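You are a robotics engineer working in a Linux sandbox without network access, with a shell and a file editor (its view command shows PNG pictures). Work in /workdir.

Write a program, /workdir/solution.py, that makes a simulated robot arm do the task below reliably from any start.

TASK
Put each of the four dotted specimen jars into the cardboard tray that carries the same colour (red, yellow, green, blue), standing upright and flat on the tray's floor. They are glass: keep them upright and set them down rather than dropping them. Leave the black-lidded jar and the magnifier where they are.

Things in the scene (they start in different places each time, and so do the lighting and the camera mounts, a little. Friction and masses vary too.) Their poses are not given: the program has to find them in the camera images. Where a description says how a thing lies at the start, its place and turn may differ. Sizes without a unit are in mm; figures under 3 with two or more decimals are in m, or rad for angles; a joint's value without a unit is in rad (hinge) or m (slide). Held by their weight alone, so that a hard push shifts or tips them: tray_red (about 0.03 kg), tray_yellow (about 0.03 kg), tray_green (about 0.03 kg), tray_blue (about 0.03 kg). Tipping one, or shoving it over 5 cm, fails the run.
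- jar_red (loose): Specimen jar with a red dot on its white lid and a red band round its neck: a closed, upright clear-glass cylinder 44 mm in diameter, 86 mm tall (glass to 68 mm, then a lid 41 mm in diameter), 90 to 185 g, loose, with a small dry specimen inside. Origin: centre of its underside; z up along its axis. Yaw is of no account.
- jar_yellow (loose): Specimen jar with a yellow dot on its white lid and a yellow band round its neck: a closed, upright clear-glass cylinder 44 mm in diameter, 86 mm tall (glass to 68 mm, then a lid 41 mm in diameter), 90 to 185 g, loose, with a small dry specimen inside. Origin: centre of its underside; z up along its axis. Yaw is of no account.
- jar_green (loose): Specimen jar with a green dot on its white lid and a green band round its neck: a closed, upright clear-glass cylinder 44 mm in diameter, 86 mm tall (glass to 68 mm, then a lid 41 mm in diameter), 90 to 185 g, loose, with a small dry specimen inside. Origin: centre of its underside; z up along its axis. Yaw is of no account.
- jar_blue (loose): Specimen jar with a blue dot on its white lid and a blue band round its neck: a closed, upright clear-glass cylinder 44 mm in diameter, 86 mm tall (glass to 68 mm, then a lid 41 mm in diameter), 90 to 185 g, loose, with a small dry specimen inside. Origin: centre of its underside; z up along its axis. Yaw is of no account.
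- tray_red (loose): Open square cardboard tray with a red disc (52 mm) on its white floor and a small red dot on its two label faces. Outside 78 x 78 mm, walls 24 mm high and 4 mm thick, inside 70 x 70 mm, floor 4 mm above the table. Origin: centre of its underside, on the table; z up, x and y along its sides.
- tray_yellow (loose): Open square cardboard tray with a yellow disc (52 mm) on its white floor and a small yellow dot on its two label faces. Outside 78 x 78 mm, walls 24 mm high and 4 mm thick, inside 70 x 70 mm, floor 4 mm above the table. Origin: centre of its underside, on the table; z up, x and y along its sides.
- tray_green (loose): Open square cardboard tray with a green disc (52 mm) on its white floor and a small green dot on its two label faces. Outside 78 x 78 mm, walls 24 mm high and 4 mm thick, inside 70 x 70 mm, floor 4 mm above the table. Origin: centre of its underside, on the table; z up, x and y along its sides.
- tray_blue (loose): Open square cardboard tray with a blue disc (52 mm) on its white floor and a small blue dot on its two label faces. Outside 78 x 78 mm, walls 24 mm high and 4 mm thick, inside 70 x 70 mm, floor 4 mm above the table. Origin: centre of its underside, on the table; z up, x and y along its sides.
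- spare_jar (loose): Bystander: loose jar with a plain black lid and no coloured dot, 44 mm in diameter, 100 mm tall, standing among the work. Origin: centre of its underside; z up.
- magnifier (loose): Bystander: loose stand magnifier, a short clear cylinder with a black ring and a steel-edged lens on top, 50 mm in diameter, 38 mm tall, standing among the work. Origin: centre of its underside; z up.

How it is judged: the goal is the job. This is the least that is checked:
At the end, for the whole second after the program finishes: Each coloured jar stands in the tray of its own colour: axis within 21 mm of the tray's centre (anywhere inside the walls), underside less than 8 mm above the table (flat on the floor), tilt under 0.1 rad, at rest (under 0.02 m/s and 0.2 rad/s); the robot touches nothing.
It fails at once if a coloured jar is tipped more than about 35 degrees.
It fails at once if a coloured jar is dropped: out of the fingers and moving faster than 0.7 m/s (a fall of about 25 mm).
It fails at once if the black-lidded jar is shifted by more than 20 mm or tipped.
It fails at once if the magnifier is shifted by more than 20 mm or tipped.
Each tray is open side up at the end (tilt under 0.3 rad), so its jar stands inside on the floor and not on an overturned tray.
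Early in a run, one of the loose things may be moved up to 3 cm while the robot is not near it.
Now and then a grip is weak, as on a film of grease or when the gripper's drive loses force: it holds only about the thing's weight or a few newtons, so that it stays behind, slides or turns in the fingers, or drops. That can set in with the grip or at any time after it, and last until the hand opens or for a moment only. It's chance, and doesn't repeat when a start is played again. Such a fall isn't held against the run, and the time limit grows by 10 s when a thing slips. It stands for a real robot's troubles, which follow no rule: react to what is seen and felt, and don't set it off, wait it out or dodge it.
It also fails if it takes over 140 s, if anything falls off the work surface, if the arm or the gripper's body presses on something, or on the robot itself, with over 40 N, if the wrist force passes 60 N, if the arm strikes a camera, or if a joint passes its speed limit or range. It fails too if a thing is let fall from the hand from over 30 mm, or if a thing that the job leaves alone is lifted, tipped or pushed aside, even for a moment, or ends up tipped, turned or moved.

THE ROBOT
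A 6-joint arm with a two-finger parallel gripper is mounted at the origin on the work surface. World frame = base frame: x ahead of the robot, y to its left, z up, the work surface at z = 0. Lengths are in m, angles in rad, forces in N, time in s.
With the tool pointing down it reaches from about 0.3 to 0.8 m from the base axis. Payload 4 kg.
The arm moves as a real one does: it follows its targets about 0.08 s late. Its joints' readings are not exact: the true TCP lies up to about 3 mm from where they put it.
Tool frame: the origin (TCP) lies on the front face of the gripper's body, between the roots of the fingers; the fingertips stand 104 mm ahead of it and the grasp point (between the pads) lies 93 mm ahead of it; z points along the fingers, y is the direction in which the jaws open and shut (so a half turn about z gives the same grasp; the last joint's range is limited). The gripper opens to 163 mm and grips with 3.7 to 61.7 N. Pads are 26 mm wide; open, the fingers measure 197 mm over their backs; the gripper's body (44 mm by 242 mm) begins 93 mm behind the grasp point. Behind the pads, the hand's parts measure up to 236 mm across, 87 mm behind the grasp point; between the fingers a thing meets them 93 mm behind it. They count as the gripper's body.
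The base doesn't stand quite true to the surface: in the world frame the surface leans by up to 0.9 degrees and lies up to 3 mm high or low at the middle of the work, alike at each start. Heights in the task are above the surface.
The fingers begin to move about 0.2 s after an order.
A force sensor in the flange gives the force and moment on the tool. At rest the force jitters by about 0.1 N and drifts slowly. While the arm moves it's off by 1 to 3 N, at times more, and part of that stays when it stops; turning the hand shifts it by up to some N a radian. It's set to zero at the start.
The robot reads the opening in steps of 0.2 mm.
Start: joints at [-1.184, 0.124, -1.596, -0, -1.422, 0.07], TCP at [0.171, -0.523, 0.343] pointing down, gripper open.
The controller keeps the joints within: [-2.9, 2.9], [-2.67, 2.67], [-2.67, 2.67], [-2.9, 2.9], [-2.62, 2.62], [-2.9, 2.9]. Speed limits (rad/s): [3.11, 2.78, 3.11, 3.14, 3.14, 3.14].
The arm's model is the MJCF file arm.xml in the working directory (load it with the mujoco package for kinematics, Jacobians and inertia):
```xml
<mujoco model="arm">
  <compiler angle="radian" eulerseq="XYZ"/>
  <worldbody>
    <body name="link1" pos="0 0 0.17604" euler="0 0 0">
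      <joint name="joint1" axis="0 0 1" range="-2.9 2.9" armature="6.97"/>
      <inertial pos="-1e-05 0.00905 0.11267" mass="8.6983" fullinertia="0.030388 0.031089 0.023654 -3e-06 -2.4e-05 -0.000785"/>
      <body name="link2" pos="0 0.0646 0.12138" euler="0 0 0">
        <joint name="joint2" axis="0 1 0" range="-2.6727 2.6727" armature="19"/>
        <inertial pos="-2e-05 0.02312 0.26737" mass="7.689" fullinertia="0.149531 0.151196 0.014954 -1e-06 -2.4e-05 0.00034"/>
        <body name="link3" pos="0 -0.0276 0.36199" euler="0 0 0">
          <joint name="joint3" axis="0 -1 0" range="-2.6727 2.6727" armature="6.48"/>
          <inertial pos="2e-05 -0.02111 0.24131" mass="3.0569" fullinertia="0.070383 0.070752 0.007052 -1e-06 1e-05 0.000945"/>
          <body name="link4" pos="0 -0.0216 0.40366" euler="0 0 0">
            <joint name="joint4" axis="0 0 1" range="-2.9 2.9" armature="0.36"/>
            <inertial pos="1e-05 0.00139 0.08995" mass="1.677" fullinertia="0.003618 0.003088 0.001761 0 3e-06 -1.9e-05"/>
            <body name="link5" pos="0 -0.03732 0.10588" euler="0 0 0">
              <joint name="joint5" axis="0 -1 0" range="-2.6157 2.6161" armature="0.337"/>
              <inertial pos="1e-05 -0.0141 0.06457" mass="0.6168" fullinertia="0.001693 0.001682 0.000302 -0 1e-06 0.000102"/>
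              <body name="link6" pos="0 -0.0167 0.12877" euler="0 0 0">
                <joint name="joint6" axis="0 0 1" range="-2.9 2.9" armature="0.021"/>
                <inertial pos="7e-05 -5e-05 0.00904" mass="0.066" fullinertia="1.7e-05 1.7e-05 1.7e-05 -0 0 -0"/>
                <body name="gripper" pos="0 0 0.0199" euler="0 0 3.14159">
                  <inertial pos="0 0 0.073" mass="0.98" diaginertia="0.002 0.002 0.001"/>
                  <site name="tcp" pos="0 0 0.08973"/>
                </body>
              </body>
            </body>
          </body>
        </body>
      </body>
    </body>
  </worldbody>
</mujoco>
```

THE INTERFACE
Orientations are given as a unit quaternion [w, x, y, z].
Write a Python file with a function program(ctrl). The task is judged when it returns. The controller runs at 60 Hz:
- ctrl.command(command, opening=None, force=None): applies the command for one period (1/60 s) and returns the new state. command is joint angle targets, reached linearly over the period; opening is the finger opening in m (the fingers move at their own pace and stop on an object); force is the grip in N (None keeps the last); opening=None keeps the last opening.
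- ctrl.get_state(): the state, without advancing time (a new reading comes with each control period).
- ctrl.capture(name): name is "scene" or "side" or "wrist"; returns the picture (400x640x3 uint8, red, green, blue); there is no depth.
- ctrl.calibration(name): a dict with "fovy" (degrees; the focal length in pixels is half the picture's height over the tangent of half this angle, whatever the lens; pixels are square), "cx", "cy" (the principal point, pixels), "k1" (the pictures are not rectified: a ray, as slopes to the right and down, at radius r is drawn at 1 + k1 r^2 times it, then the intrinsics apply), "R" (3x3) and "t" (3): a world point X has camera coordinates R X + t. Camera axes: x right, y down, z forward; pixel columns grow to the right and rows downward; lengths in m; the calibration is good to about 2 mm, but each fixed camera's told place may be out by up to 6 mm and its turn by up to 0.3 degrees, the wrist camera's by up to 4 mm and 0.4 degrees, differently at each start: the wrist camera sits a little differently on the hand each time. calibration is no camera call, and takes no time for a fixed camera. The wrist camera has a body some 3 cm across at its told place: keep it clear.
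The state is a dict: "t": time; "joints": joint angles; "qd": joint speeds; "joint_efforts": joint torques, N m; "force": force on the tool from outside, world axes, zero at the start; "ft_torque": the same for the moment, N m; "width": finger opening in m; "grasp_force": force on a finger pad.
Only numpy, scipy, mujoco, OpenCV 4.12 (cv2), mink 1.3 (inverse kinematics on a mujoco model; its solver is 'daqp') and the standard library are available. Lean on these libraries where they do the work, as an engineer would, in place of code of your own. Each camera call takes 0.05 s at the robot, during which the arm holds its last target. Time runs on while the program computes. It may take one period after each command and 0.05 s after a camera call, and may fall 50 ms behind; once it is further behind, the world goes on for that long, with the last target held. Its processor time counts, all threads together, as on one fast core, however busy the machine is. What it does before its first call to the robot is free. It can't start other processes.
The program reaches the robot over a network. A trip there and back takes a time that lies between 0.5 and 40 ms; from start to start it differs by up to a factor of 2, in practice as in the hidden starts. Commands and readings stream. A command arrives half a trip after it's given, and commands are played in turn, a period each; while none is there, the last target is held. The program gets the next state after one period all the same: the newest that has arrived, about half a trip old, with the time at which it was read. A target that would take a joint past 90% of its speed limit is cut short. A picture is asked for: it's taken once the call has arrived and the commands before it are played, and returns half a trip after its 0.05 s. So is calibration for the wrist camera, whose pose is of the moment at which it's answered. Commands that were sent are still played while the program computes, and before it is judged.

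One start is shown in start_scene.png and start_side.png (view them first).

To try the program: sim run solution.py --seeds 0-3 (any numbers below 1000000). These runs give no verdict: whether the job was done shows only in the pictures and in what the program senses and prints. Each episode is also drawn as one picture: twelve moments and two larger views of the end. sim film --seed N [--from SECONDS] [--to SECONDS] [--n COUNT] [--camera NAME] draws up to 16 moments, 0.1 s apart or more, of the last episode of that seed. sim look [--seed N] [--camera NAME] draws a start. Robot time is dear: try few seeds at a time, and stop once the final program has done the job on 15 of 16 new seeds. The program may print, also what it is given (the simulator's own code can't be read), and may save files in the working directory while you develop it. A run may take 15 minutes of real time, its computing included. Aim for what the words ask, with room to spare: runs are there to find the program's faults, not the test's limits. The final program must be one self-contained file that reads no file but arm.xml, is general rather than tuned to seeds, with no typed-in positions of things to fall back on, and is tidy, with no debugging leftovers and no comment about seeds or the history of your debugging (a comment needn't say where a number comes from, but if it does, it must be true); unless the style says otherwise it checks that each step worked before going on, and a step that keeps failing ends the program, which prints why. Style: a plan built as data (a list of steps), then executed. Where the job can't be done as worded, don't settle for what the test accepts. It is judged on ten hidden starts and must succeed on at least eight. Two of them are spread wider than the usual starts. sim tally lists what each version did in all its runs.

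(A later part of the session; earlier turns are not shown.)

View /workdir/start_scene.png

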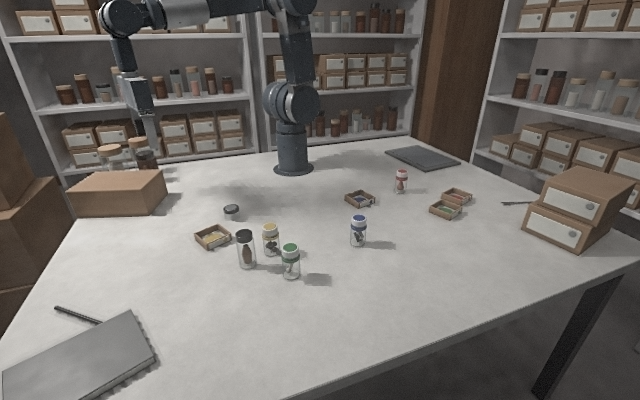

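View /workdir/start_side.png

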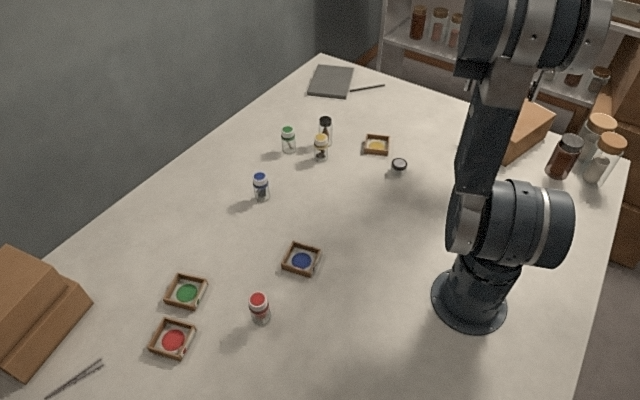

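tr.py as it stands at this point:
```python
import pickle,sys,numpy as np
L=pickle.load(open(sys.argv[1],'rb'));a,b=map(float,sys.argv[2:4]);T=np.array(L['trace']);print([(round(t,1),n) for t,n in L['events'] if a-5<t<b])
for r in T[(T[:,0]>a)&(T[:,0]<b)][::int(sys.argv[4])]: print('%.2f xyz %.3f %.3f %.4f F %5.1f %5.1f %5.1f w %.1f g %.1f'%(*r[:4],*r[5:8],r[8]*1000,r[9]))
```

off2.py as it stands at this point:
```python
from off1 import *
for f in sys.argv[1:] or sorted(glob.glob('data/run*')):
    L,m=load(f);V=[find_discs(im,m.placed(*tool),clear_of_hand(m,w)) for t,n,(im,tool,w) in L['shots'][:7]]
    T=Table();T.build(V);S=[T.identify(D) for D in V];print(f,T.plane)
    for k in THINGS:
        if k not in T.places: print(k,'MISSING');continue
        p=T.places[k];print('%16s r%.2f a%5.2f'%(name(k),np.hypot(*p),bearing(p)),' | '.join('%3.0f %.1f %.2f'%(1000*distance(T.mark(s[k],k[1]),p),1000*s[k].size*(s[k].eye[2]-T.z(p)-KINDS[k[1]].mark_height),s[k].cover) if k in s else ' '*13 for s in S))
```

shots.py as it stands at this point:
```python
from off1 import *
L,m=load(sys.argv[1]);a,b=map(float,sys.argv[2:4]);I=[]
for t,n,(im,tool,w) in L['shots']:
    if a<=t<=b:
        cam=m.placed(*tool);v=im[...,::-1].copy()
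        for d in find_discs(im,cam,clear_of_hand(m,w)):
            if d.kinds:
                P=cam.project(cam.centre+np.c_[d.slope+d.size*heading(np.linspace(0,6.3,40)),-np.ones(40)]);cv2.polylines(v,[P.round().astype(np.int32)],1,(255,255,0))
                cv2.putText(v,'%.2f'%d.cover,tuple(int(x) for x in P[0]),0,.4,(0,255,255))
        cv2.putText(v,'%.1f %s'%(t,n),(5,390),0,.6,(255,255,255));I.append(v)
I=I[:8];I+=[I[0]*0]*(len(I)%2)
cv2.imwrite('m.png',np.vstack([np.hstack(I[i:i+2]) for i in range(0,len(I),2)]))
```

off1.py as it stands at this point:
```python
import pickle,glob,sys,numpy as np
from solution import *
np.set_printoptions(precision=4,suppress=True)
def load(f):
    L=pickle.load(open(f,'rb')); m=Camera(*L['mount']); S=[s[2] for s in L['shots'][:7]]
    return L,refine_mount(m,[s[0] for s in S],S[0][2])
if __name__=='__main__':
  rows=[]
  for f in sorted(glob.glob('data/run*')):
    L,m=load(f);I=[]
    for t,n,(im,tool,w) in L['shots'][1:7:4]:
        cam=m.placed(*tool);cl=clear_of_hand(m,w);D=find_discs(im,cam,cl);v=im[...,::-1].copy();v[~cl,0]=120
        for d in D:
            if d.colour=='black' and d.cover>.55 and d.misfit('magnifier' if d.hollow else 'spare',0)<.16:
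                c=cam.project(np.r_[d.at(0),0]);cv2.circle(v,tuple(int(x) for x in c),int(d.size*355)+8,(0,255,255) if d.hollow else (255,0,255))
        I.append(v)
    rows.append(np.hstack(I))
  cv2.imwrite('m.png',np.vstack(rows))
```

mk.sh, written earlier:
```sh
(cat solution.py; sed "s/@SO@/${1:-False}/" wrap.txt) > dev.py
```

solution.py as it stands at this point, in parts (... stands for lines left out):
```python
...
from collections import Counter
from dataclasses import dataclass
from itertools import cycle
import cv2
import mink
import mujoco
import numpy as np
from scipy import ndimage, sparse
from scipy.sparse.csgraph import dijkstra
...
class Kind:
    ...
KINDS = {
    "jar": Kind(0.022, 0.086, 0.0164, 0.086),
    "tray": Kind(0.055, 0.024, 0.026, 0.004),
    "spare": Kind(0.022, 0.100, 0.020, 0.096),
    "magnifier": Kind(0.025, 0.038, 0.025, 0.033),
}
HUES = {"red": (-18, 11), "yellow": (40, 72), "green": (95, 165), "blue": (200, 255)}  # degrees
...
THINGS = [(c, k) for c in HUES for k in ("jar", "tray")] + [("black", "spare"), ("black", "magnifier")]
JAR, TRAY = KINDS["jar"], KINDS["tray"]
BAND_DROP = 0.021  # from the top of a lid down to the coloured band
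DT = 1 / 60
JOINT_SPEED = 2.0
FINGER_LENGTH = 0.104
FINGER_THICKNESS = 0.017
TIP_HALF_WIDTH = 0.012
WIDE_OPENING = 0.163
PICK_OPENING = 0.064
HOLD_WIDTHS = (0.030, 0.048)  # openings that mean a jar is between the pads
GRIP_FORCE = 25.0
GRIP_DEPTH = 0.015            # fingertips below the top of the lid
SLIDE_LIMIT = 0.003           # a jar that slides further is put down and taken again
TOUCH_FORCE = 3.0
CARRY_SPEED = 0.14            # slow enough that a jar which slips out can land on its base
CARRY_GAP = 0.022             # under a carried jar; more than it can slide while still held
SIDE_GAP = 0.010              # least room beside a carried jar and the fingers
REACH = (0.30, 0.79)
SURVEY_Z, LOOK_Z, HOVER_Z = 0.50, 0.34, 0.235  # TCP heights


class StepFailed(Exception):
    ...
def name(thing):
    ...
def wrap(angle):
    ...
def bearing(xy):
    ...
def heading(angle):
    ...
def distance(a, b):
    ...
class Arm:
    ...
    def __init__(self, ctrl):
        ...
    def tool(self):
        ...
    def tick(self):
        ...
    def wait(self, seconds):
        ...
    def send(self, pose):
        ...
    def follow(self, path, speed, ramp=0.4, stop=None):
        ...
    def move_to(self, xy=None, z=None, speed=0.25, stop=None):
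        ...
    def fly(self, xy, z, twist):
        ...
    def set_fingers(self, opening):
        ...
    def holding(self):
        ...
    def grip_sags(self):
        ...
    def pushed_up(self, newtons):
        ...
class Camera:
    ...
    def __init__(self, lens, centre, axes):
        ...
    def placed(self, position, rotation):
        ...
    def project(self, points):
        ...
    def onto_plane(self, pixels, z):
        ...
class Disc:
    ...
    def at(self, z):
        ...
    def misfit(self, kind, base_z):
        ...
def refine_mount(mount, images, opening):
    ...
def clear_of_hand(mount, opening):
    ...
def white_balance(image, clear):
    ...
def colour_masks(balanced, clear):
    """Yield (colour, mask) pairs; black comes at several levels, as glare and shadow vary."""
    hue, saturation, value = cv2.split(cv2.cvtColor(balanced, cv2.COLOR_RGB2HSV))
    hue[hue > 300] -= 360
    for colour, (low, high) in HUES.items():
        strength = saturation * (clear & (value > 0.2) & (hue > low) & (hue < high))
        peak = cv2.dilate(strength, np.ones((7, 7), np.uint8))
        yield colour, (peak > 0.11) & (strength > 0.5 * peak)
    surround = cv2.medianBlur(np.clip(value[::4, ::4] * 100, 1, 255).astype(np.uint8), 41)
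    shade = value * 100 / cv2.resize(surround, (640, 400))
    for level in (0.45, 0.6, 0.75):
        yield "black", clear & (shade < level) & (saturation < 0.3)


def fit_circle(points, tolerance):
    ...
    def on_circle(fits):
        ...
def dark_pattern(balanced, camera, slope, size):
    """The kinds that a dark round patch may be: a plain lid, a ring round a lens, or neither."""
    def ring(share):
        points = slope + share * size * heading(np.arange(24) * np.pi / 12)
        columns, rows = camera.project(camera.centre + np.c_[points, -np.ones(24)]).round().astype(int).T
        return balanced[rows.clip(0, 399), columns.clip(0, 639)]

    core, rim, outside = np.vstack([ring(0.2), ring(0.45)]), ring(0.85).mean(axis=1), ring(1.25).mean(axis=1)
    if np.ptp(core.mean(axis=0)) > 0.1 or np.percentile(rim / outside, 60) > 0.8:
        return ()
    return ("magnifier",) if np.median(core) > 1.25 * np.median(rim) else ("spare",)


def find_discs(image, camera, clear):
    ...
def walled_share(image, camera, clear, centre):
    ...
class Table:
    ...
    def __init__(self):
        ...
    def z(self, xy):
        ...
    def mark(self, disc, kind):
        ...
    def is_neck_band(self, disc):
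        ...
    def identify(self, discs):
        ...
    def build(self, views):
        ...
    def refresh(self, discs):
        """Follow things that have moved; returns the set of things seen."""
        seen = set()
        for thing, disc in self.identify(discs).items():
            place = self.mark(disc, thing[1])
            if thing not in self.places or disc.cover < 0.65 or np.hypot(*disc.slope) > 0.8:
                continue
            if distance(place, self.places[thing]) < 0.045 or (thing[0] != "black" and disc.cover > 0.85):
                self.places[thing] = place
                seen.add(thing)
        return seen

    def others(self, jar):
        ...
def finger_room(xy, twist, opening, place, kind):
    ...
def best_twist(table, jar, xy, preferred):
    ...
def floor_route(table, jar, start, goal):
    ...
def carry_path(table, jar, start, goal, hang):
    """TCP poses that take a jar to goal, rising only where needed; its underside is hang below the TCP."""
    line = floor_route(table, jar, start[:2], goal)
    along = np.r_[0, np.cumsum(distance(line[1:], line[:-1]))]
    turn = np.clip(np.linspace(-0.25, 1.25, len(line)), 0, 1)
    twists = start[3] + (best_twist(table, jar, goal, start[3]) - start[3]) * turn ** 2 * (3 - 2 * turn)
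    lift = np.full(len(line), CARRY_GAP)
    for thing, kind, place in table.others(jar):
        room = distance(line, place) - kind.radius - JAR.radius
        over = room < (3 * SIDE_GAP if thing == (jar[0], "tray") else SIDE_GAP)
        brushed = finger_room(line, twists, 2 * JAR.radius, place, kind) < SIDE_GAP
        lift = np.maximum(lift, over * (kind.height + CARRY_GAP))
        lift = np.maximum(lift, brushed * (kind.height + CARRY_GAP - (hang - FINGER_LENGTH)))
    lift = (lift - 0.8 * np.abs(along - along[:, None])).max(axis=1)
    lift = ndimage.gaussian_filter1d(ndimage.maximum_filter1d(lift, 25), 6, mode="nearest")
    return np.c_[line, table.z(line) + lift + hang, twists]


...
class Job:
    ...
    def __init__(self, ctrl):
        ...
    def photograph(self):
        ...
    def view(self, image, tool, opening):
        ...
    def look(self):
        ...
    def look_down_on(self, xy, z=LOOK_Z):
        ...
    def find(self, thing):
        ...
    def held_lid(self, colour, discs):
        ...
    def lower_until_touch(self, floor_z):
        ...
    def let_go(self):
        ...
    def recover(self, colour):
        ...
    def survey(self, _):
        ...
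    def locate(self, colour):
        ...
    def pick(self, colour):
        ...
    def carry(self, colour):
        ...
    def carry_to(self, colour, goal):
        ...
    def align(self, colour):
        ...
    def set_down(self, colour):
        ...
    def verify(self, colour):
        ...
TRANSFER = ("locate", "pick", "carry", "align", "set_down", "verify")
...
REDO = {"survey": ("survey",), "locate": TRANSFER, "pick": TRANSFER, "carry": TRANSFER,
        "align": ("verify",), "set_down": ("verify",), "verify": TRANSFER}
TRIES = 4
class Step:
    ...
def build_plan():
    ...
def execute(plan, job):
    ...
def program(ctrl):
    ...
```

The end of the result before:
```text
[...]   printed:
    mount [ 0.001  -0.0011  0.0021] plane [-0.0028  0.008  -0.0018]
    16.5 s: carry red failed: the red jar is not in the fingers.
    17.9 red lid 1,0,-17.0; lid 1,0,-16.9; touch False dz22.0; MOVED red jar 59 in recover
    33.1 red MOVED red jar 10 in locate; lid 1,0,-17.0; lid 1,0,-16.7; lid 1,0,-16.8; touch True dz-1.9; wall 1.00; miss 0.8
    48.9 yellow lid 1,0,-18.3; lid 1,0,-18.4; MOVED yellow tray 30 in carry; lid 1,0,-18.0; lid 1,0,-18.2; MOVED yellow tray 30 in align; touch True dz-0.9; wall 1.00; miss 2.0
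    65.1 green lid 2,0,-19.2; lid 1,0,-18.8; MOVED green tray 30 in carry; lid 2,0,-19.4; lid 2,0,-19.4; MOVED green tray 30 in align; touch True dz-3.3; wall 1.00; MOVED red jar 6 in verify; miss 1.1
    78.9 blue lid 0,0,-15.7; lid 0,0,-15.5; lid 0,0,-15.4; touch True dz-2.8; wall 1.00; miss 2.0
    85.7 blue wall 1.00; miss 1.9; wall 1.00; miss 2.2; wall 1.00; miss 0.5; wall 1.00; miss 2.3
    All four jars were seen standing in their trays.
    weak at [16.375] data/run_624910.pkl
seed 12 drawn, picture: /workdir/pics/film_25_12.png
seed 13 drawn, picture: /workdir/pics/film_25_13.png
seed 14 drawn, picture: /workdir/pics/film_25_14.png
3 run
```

```bash
cd /workdir; python tr.py data/run_630592.pkl 14.9 15.8 2; python off2.py data/run_630592.pkl data/run_641271.pkl; python shots.py data/run_641271.pkl 0 5; cp m.png m2.png; python shots.py data/run_630592.pkl 13 22; sim film --seed 13 --from 14.9 --to 16.0 --n 12 --camera wrist
```

View /workdir/m.png

View /workdir/m2.png

```text
[(10.7, 'pick red'), (14.5, 'carry red'), (15.4, 'recover red')]
14.91 xyz 0.573 0.039 0.1937 F   1.2  -3.8  -2.5 w 40.5 g 25.0
14.94 xyz 0.572 0.043 0.1938 F   1.5  -3.4  -1.5 w 40.5 g 25.0
14.97 xyz 0.571 0.048 0.1938 F   2.2  -2.9  -1.8 w 40.5 g 25.0
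15.01 xyz 0.571 0.053 0.1938 F   1.8  -2.9  -2.2 w 40.5 g 25.0
15.04 xyz 0.570 0.057 0.1938 F   1.6  -2.8  -1.9 w 40.5 g 25.0
15.07 xyz 0.570 0.062 0.1939 F   1.7  -3.6  -0.3 w 40.8 g 7.6
15.11 xyz 0.570 0.065 0.1939 F   1.6  -3.1  -0.9 w 43.5 g 0.0
15.14 xyz 0.570 0.067 0.1939 F   2.5  -1.5   0.6 w 45.1 g 0.0
15.18 xyz 0.570 0.067 0.1939 F   1.0  -1.3  -0.1 w 46.1 g 0.0
15.21 xyz 0.570 0.067 0.1939 F   1.5  -1.7  -0.4 w 46.4 g 0.0
15.24 xyz 0.570 0.067 0.1939 F   2.4  -1.0   0.8 w 43.6 g 0.0
15.28 xyz 0.570 0.067 0.1939 F   2.5  -2.4   0.2 w 39.0 g 0.0
15.31 xyz 0.570 0.067 0.1939 F   2.2  -2.6   0.4 w 33.4 g 0.0
15.34 xyz 0.570 0.067 0.1939 F   2.1  -2.5   0.0 w 27.2 g 0.0
15.44 xyz 0.570 0.067 0.1939 F   2.0  -2.3   0.1 w 8.0 g 0.0
15.47 xyz 0.570 0.067 0.1939 F   2.3  -2.5   0.3 w 3.9 g 0.0
15.51 xyz 0.570 0.067 0.1939 F   1.7  -2.2   0.0 w 2.0 g 0.0
15.54 xyz 0.570 0.067 0.1939 F   1.7  -2.6  -0.1 w 0.9 g 0.0
15.57 xyz 0.570 0.067 0.1939 F   1.6  -2.8  -0.1 w 0.5 g 0.0
15.61 xyz 0.570 0.067 0.1939 F   1.8  -2.8  -0.3 w 0.5 g 0.0
15.64 xyz 0.570 0.067 0.1939 F   1.8  -2.9  -0.3 w 0.5 g 0.0
15.68 xyz 0.570 0.067 0.1939 F   1.7  -2.5   0.1 w 0.5 g 0.0
15.71 xyz 0.570 0.067 0.1939 F   2.0  -2.8  -0.1 w 0.8 g 0.0
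15.74 xyz 0.570 0.067 0.1939 F   2.0  -2.5  -0.3 w 3.6 g 0.0
15.78 xyz 0.570 0.067 0.1939 F   2.2  -2.5  -0.1 w 8.5 g 0.0
data/run_630592.pkl [ 0.0027  0.0059 -0.005 ]
         red jar r0.59 a 0.02               |               |   1 16.5 1.00 |   1 16.2 1.00 |   0 16.2 1.00 |   0 16.0 0.79 |              
        red tray r0.66 a 0.51               |               |   2 26.2 0.75 |   1 27.2 1.00 |   1 26.7 1.00 |   0 26.0 1.00 |   0 26.2 1.00
      yellow jar r0.68 a-0.60   1 16.5 1.00 |   0 16.6 1.00 |   0 16.6 1.00 |   1 16.7 1.00 |               |               |              
     yellow tray r0.49 a 0.53               |               |               |   1 26.5 0.92 |   1 26.8 1.00 |   1 26.9 1.00 |   0 26.6 1.00
       green jar r0.52 a-0.20               |   1 16.3 1.00 |   1 15.9 1.00 |   0 16.0 1.00 |               |               |              
      green tray r0.69 a-0.11   2 24.5 0.92 |   1 25.3 1.00 |   1 25.3 1.00 |   1 25.2 1.00 |   0 25.1 1.00 |   0 25.0 0.79 |              
        blue jar r0.62 a 0.68               |               |               |   1 16.1 1.00 |   1 16.2 1.00 |   1 16.0 1.00 |   0 16.0 1.00
       blue tray r0.72 a 0.02               |  24 25.3 0.88 |  24 25.6 1.00 |   1 25.6 1.00 |   1 25.5 1.00 |   0 25.2 0.92 |              
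     black spare r0.50 a-0.55   1 21.3 0.75 |   1 18.9 1.00 |   0 19.0 1.00 |               |               |               |              
 black magnifier r0.66 a-0.44   1 25.0 0.75 |   1 23.9 1.00 |   1 25.1 1.00 |   0 26.1 1.00 |   3 25.0 0.71 |               |              
data/run_641271.pkl [-0.0045  0.0086 -0.0001]
         red jar r0.68 a 0.13               |   2 15.8 0.67 |   2 15.9 1.00 |   1 16.1 1.00 |   1 16.0 1.00 |   0 15.8 1.00 |   1 15.7 1.00
        red tray r0.61 a-0.23   2 25.8 0.62 |   2 25.8 1.00 |   1 25.6 1.00 |   1 25.8 1.00 |   0 25.7 1.00 |               |              
      yellow jar r0.44 a 0.08               |   3 16.2 1.00 |   2 16.3 1.00 |   2 16.0 1.00 |   1 15.9 1.00 |   0 15.5 0.71 |              
     yellow tray r0.65 a-0.77   1 26.3 1.00 |   1 26.6 1.00 |   0 26.9 1.00 |   1 27.1 1.00 |               |               |              
       green jar r0.66 a 0.45               |               |   2 15.9 1.00 |   2 16.0 1.00 |   2 16.0 1.00 |   1 15.9 1.00 |   0 15.7 1.00
      green tray r0.69 a 0.83               |               |               |   2 25.2 0.75 |   1 25.3 1.00 |   0 25.3 1.00 |   0 25.1 1.00
        blue jar r0.50 a 0.73 649 14.7 0.75 | 637 16.3 0.92 | 621 14.5 0.75 |               |   1 16.8 1.00 |   1 15.8 1.00 |   0 15.8 1.00
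       blue tray r0.63 a-0.54  18 25.8 1.00 |  18 25.5 1.00 |  17 25.7 1.00 |   0 25.2 1.00 |   1 25.0 0.79 |               |              
     black spare r0.50 a-0.27               |   0 20.3 0.75 |   1 19.2 1.00 |   0 19.8 0.96 |               |               |              
 black magnifier r0.52 a-0.60               |               |   0 25.6 1.00 |               |               |               |              
picture: /workdir/pics/part_1_13.png
```

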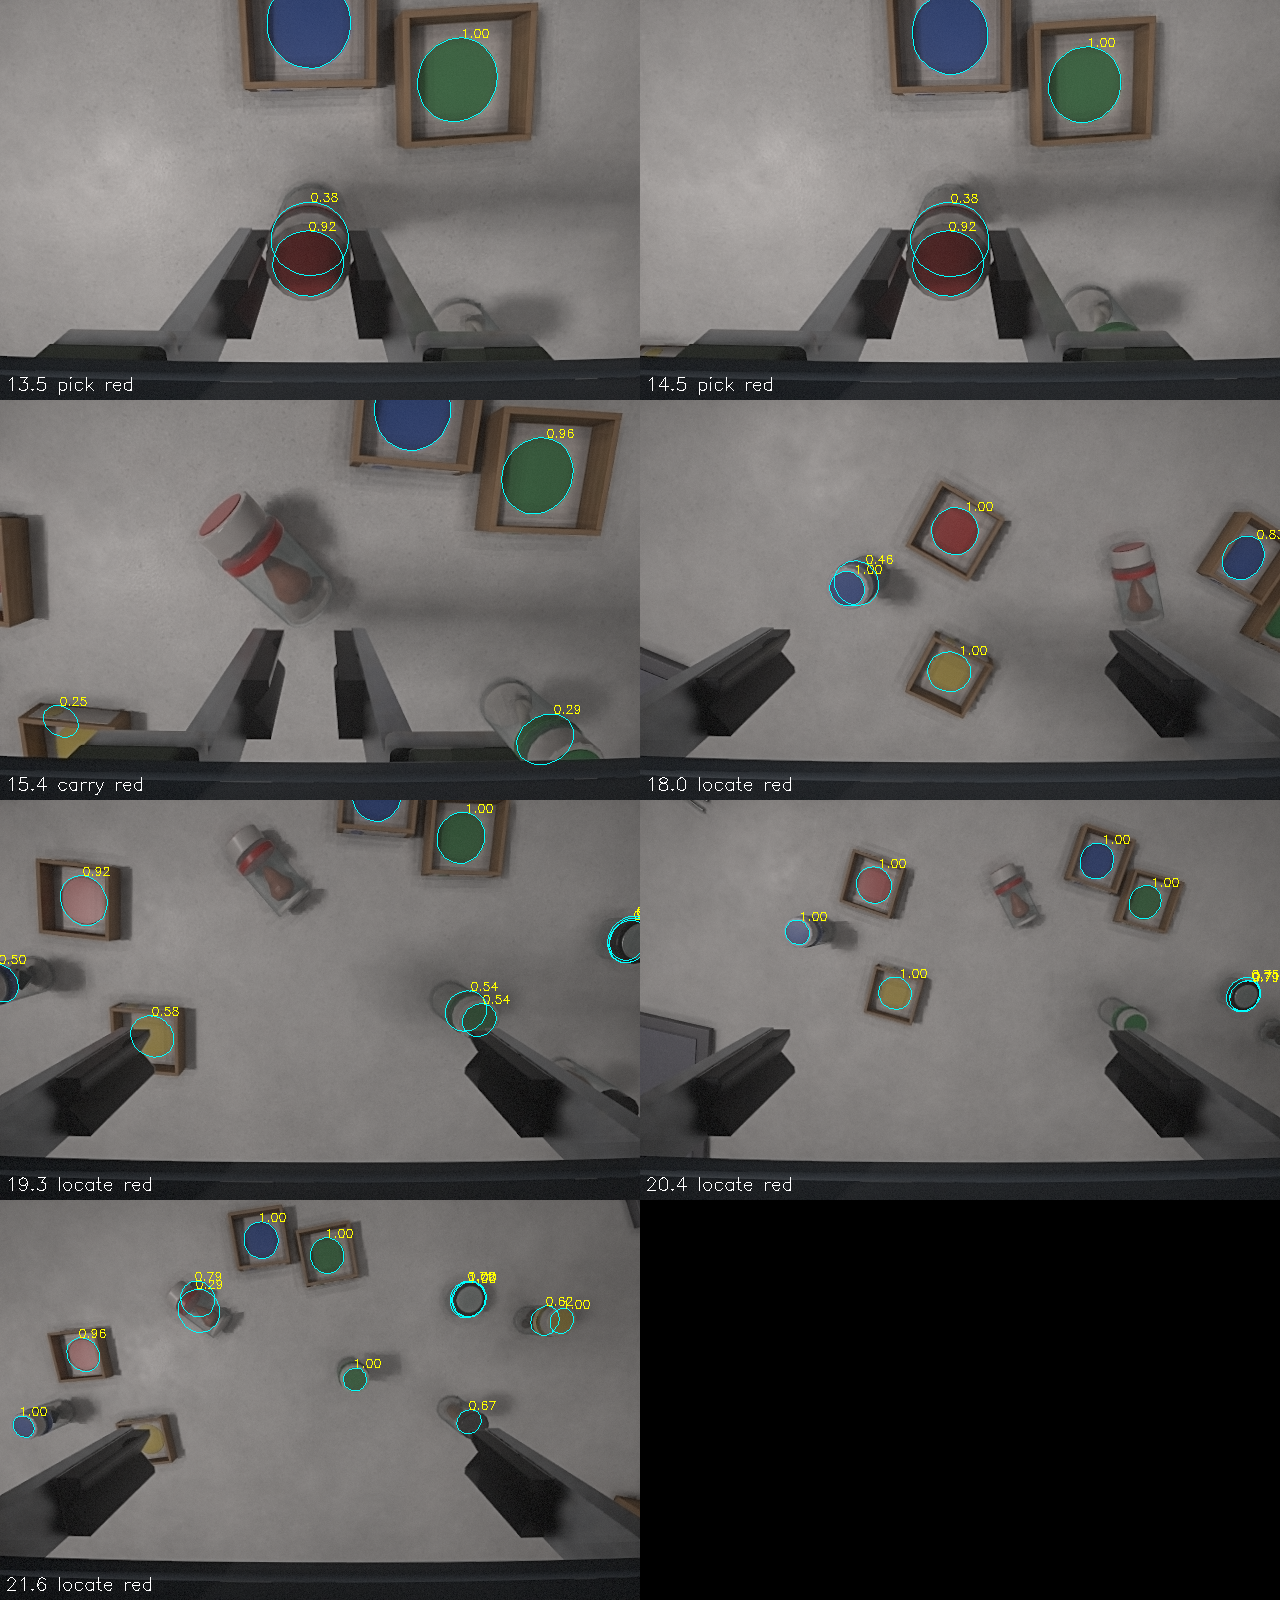

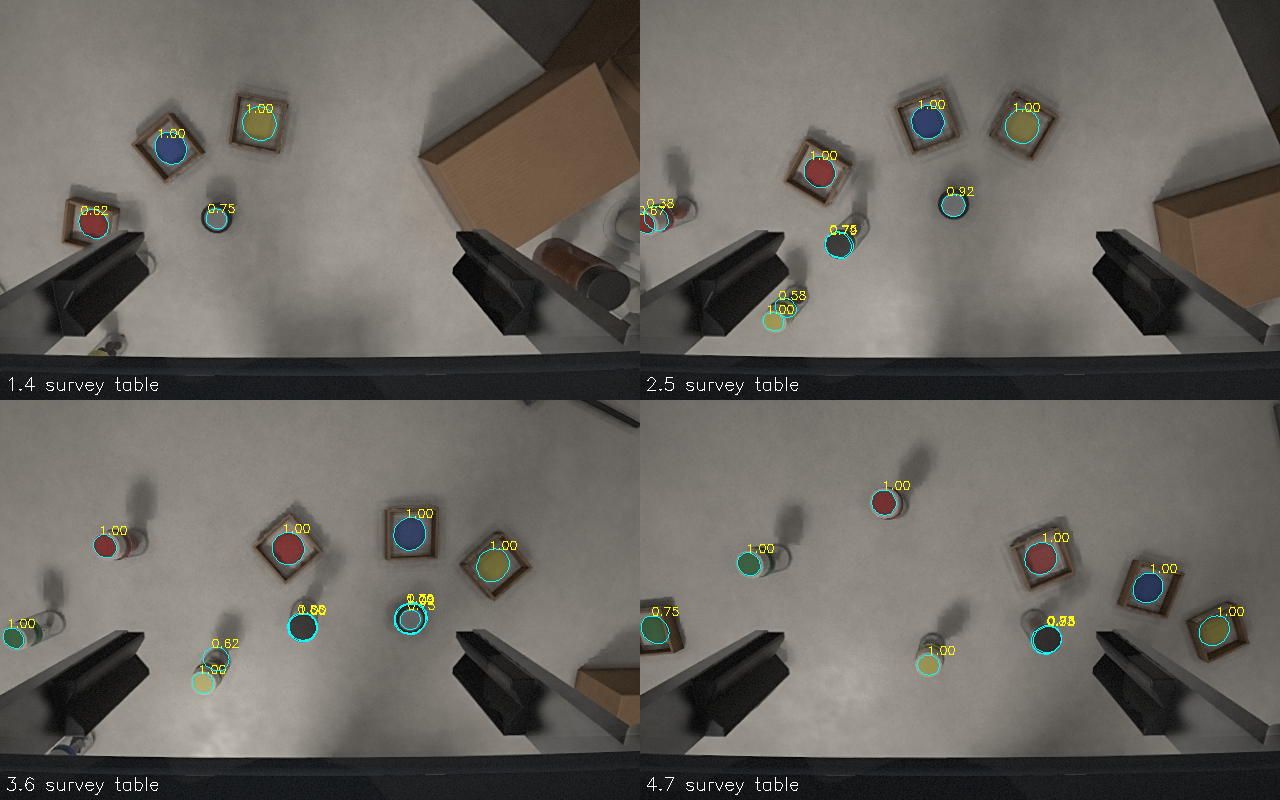

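```bash
cd /workdir; python - <<'E'
from off1 import *
for f,a,b in (('641271',66,80),('641822',15,17),('641822',25.5,27.8)):
    L=pickle.load(open(f'data/run_{f}.pkl','rb'));T=np.array(L['trace']);T=T[(T[:,0]>a)&(T[:,0]<b)&(T[:,8]<.042)]
    print(f,[(round(t,1),n) for t,n in L['events'] if a<t<b])
    k=np.r_[True,np.abs(np.diff(T[:,9]))>.25]
    print(' '.join('%.2f:%.1f/%.1f'%(r[0],r[9],r[8]*1000) for r in T[k]))
for f in sorted(glob.glob('data/run*')):
    L,m=load(f);out={}
    for t,n,(im,tool,w) in L['shots'][:7]:
        cam=m.placed(*tool);cl=clear_of_hand(m,w);B=white_balance(im,cl)
        for k in (('black','magnifier'),('blue','jar')):
            x,y=cam.project(np.r_[L['places'][k],KINDS[k[1]].height]).round().astype(int)
            if 9<x<630 and 9<y<390 and cl[y,x]:
                c=B[y-3:y+4,x-3:x+4].mean((0,1));out.setdefault(k[1],[]).append('%.2f/%.2f'%(np.ptp(c)/c.max(),c.max()))
    print(f[9:15],{k:' '.join(v) for k,v in sorted(out.items())})
E
```

```text
641271 [(68.9, 'pick blue'), (72.6, 'carry blue'), (77.4, 'align blue'), (77.7, 'set_down blue')]
71.30:25.2/40.5 73.03:18.2/40.6 73.04:15.6/40.6 73.06:14.4/40.6 73.08:25.1/40.5
641822 [(16.2, 'recover red')]
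15.01:25.0/40.5 15.95:14.1/40.6 15.97:10.1/40.8 15.98:8.6/40.8 16.00:7.9/40.8 16.02:25.2/40.5
641822 [(27.4, 'carry red')]
25.98:0.1/41.1 26.00:25.0/40.5 26.20:20.1/40.5 26.22:18.1/40.6 26.23:17.2/40.6 26.25:16.8/40.6
624910 {'jar': '0.61/0.74 0.53/0.79 0.46/0.85 0.43/0.88', 'magnifier': '0.06/0.61 0.06/0.72 0.05/0.83 0.05/1.03'}
630592 {'jar': '0.41/0.97 0.38/0.99 0.45/0.92 0.51/0.91', 'magnifier': '0.05/0.93 0.05/0.93 0.05/0.88 0.06/0.77 0.05/0.59'}
638692 {'jar': '0.54/0.76 0.47/0.84 0.45/0.90', 'magnifier': '0.09/0.76 0.09/0.81 0.09/0.95 0.08/0.87 0.09/0.77'}
639983 {'jar': '0.54/1.03 0.48/0.98 0.44/0.94', 'magnifier': '0.05/0.82 0.06/0.94 0.04/0.88 0.05/0.79'}
641271 {'jar': '0.28/1.32 0.53/1.03 0.57/1.01', 'magnifier': '0.11/0.93 0.11/0.92 0.11/0.83'}
641822 {'jar': '0.60/0.99 0.57/0.99 0.59/0.98', 'magnifier': '0.07/0.69 0.07/0.76 0.07/0.85 0.06/0.96 0.07/0.94 0.07/0.85'}
644900 {'jar': '0.40/1.01 0.50/0.92 0.59/0.86 0.60/0.85', 'magnifier': '0.05/0.70 0.06/0.76 0.06/0.72 0.06/0.65 0.05/0.55'}
648781 {'jar': '0.61/0.87 0.57/0.89 0.58/0.90 0.61/0.88 0.56/0.90', 'magnifier': '0.06/0.72 0.06/0.84 0.07/0.71 0.06/0.70'}
650661 {'jar': '0.58/0.79 0.56/0.87 0.53/0.92 0.53/0.97 0.53/0.98', 'magnifier': '0.06/0.75 0.05/0.87 0.06/0.93 0.05/1.02 0.05/1.28 0.05/1.23'}
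651085 {'jar': '0.52/1.04 0.57/0.99 0.54/0.95 0.59/0.86', 'magnifier': '0.08/0.95 0.08/1.15 0.07/0.97 0.08/0.74 0.08/0.77'}
652586 {'jar': '0.55/0.88 0.48/0.91 0.47/0.95', 'magnifier': '0.06/0.67 0.06/0.75 0.06/0.80 0.05/0.79 0.06/0.76 0.07/0.66'}
659250 {'jar': '0.52/0.85 0.54/0.81 0.56/0.78 0.58/0.70', 'magnifier': '0.04/0.73 0.05/0.68 0.04/0.73 0.04/0.70'}
684622 {'jar': '0.60/0.89 0.55/0.90 0.57/0.89', 'magnifier': '0.08/0.76 0.07/0.81 0.07/0.92 0.07/0.97'}
```

```bash
cd /workdir; python - <<'E'
s=open('solution.py').read()
def rep(a,b):
    global s
    assert a in s,a
    s=s.replace(a,b)
rep("GRIP_DEPTH = 0.015 ","GRIP_DEPTH = 0.016 ")
rep("CARRY_SPEED = 0.14            # slow enough that a jar which slips out can land on its base","CARRY_SPEED = 0.14")
rep("CARRY_GAP = 0.022             # under a carried jar; more than it can slide while still held","CARRY_GAP = 0.013             # under a carried jar; small, so that one which slips lands softly")
rep("        yield colour, (peak > 0.11)","        palest = 0.24 if colour == \"blue\" else 0.14  # the magnifier's lens is faintly blue\n        yield colour, (peak > palest)")
rep("np.ptp(core.mean(axis=0)) > 0.1 ","np.ptp(core.mean(axis=0)) > 0.17 ")
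rep("(3 * SIDE_GAP if","(2 * SIDE_GAP if")
rep('''            if distance(place, self.places[thing]) < 0.045 or (thing[0] != "black" and disc.cover > 0.85):
''','''            unmistakable = thing[0] != "black" and disc.cover > 0.85
            if distance(place, self.places[thing]) < (0.09 if unmistakable else 0.045):
''')
open('solution.py','w').write(s)
E
python off2.py | grep -E 'MISSING|[0-9]{3} [0-9]+\.|magnif' | cut -c1-150;  sh mk.sh; cat dev.py injtail.txt > inj.py; sim run inj.py --seeds 13,15,16 | sed 's/(forces smoothed.*limit)//'
```

```text
 black magnifier r0.70 a 0.63               |               |               |   4 24.7 0.79 |   2 25.7 1.00 |   1 24.8 1.00 |   0 24.8 0.83
 black magnifier r0.66 a-0.44   1 25.0 0.75 |   1 23.9 1.00 |   1 25.1 1.00 |   0 26.1 1.00 |   3 25.0 0.71 |               |              
 black magnifier r0.68 a-0.38   1 26.7 0.96 |   0 25.3 1.00 |   0 24.6 1.00 |   0 24.1 1.00 |   1 25.5 0.75 |               |              
 black magnifier r0.66 a 0.70               |               |               |   3 24.9 0.71 |   1 24.4 0.83 |   1 25.1 1.00 |   0 24.9 1.00
 black magnifier r0.52 a-0.60   1 24.6 1.00 |   1 25.3 1.00 |   0 25.6 1.00 |               |               |               |              
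      yellow jar r0.52 a 0.55               | 194 18.0 0.58 |               |               |   1 16.1 1.00 |   1 16.0 1.00 |   0 16.0 1.00
 black magnifier r0.66 a-0.10   1 25.7 0.71 |   2 25.9 1.00 |   0 25.3 1.00 |   1 25.0 1.00 |   0 24.9 1.00 |   4 24.2 0.75 |              
 black magnifier r0.72 a 0.07               |   7 24.1 0.71 |   5 24.8 0.92 |   3 24.5 1.00 |   3 24.6 1.00 |   0 26.3 0.79 |   7 24.5 0.62
     yellow tray r0.61 a 0.64               |               | 883 22.1 0.58 |   1 26.2 0.71 |   1 26.0 1.00 |   1 25.7 1.00 |   0 25.9 1.00
 black magnifier r0.47 a 0.24               |               |               |   1 24.2 1.00 |   1 24.3 1.00 |   0 24.8 1.00 |              
 black magnifier r0.67 a 0.16               |   6 25.5 0.75 |   4 25.4 0.92 |   3 25.3 1.00 |   1 24.2 1.00 |   0 24.9 0.79 |   2 25.0 0.71
     black spare r0.47 a 0.56               |               |               | 186 19.5 0.58 |   1 19.7 0.71 |   1 19.5 1.00 |   0 19.4 0.88
 black magnifier r0.69 a 0.48               |               |   1 27.9 0.67 |   3 25.7 0.79 |   3 24.3 1.00 |   2 24.2 1.00 |   0 24.9 1.00
        blue jar r0.49 a-0.56   1 15.6 1.00 |   1 15.6 1.00 |   0 15.7 1.00 |               | 151 18.6 0.75 |               |              
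     black spare r0.45 a 0.67               |               | 383 18.6 0.62 |               |   2 19.7 0.71 |   2 20.6 0.83 |   0 19.8 0.75
 black magnifier r0.65 a 0.14               |   5 23.9 0.83 |   1 25.0 1.00 |   1 25.0 1.00 |   1 25.0 1.00 |   0 24.7 0.88 |   2 25.1 0.75
 black magnifier r0.47 a 0.56               |               | 668 23.5 0.62 |               |   2 25.0 1.00 |   1 24.7 1.00 |   0 25.1 1.00
 black magnifier r0.69 a 0.75               |               |               |   6 24.5 0.71 |   3 24.8 0.79 |   1 24.4 0.96 |   0 24.3 1.00
seed 13: ran (90.49 s, 0.26 s of it while the program computed)
  peaks : {'wrist_N': 12.64, 'joint_speed': 0.53}
  printed:
    mount [-0.0008 -0.0027  0.0029] plane [ 0.0027  0.0059 -0.005 ]
    15.3 s: carry red failed: the red jar is slipping.
    16.9 red lid 1,-0,-18.2; lid 0,-0,-17.9; lid 6,-0,-4.0; touch True dz0.6; MOVED red jar 57 in recover
    31.4 red MOVED red jar 7 in locate; lid 1,-0,-18.3; lid 1,-0,-18.2; lid 1,-0,-17.7; touch True dz-2.3; wall 1.00; miss 1.9
    50.6 yellow lid 1,-0,-20.1; lid 1,-0,-19.9; MOVED yellow tray 30 in carry; lid 1,-0,-20.2; lid 1,-0,-20.3; MOVED yellow tray 33 in align; touch True dz-0.4; wall 1.00; miss 3.9
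    65.2 green lid 1,-0,-18.8; lid 1,-0,-18.8; MOVED green tray 30 in carry; lid 1,-0,-18.7; lid 1,-0,-19.0; MOVED green tray 30 in align; touch True dz-3.8; wall 1.00; miss 2.1
    83.1 blue lid 0,-0,-17.5; lid 0,-0,-17.4; lid 0,-0,-17.4; touch True dz-4.3; wall 1.00; miss 2.2
    89.1 blue wall 1.00; miss 1.6; wall 1.00; miss 2.6; wall 1.00; miss 1.9; wall 1.00; miss 2.6
    All four jars were seen standing in their trays.
    weak at [] data/run_630592.pkl
seed 15: ran (110.44 s, 0.17 s of it while the program computed)
  peaks : {'wrist_N': 18.41, 'joint_speed': 0.44}
  printed:
    mount [-0.001   0.0034  0.0038] plane [ 0.0022  0.0072 -0.0016]
    17.5 s: carry red failed: the red jar is not in the fingers.
    18.9 red lid 0,0,-15.3; lid 0,0,-15.3; touch False dz13.0; MOVED red jar 59 in recover
    27.9 s: carry red failed: the red jar is slipping.
    31.0 red MOVED red jar 8 in locate; lid 1,0,-16.0; lid 1,0,-15.8; lid -0,0,-9.3; touch True dz-3.3; MOVED red jar 13 in recover
    49.5 red lid 0,0,-16.1; lid 0,0,-15.9; lid 0,0,-15.7; touch True dz-2.3; wall 1.00; miss 3.4
    68.2 yellow lid 1,0,-18.0; lid 1,0,-17.8; MOVED yellow tray 30 in carry; lid 1,0,-18.1; lid 1,0,-18.4; lid 1,0,-18.0; MOVED yellow tray 28 in align; touch True dz-3.5; wall 1.00; miss 0.2
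    82.1 green lid 0,0,-15.7; lid 1,0,-15.9; MOVED green tray 30 in carry; lid 1,0,-15.9; lid 0,0,-15.6; MOVED green tray 29 in align; touch True dz-3.8; wall 1.00; miss 0.4
    102.6 blue lid 0,0,-15.2; lid 0,0,-15.1; lid 0,0,-15.1; touch True dz-4.1; wall 1.00; miss 2.3
    109.1 blue wall 1.00; miss 3.6; wall 1.00; miss 1.5; wall 1.00; miss 1.8; wall 1.00; miss 1.9
    All four jars were seen standing in their trays.
    weak at [17.3333 27.5417] data/run_661059.pkl
seed 16: ran (101.73 s, 0.18 s of it while the program computed)
  peaks : {'wrist_N': 35.56, 'joint_speed': 0.45}
  printed:
    mount [0.0013 0.0003 0.0031] plane [-0.0043  0.0054  0.0007]
    17.8 s: carry red failed: the red jar is not in the fingers.
    19.2 red lid 0,0,-16.5; lid 0,0,-16.4; touch False dz13.0; MOVED red jar 57 in recover
    41.0 red MOVED red jar 14 in locate; lid 0,0,-16.6; lid 0,0,-16.6; lid 0,0,-16.6; touch True dz-1.8; wall 1.00; miss 0.9
    63.2 yellow lid 0,0,-16.7; lid 1,0,-16.8; MOVED yellow tray 30 in carry; lid 1,0,-17.1; lid 1,0,-17.4; MOVED yellow tray 30 in align; touch True dz-1.7; wall 1.00; miss 2.4
    79.1 green lid 0,0,-16.7; lid 0,0,-16.2; MOVED green tray 30 in carry; lid 0,0,-16.7; lid 0,0,-16.6; MOVED green tray 28 in align; touch True dz-2.4; wall 1.00; miss 0.5
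    93.7 blue lid 0,0,-16.4; lid 0,0,-16.3; lid 0,0,-16.3; touch True dz-2.1; wall 1.00; miss 2.7
    100.4 blue wall 1.00; miss 1.3; wall 1.00; miss 0.6; wall 1.00; miss 0.4; wall 1.00; miss 3.2
    All four jars were seen standing in their trays.
    weak at [] data/run_651292.pkl
seed 13 drawn, picture: /workdir/pics/film_28_13.png
seed 15 drawn, picture: /workdir/pics/film_28_15.png
seed 16 drawn, picture: /workdir/pics/film_28_16.png
3 run
```

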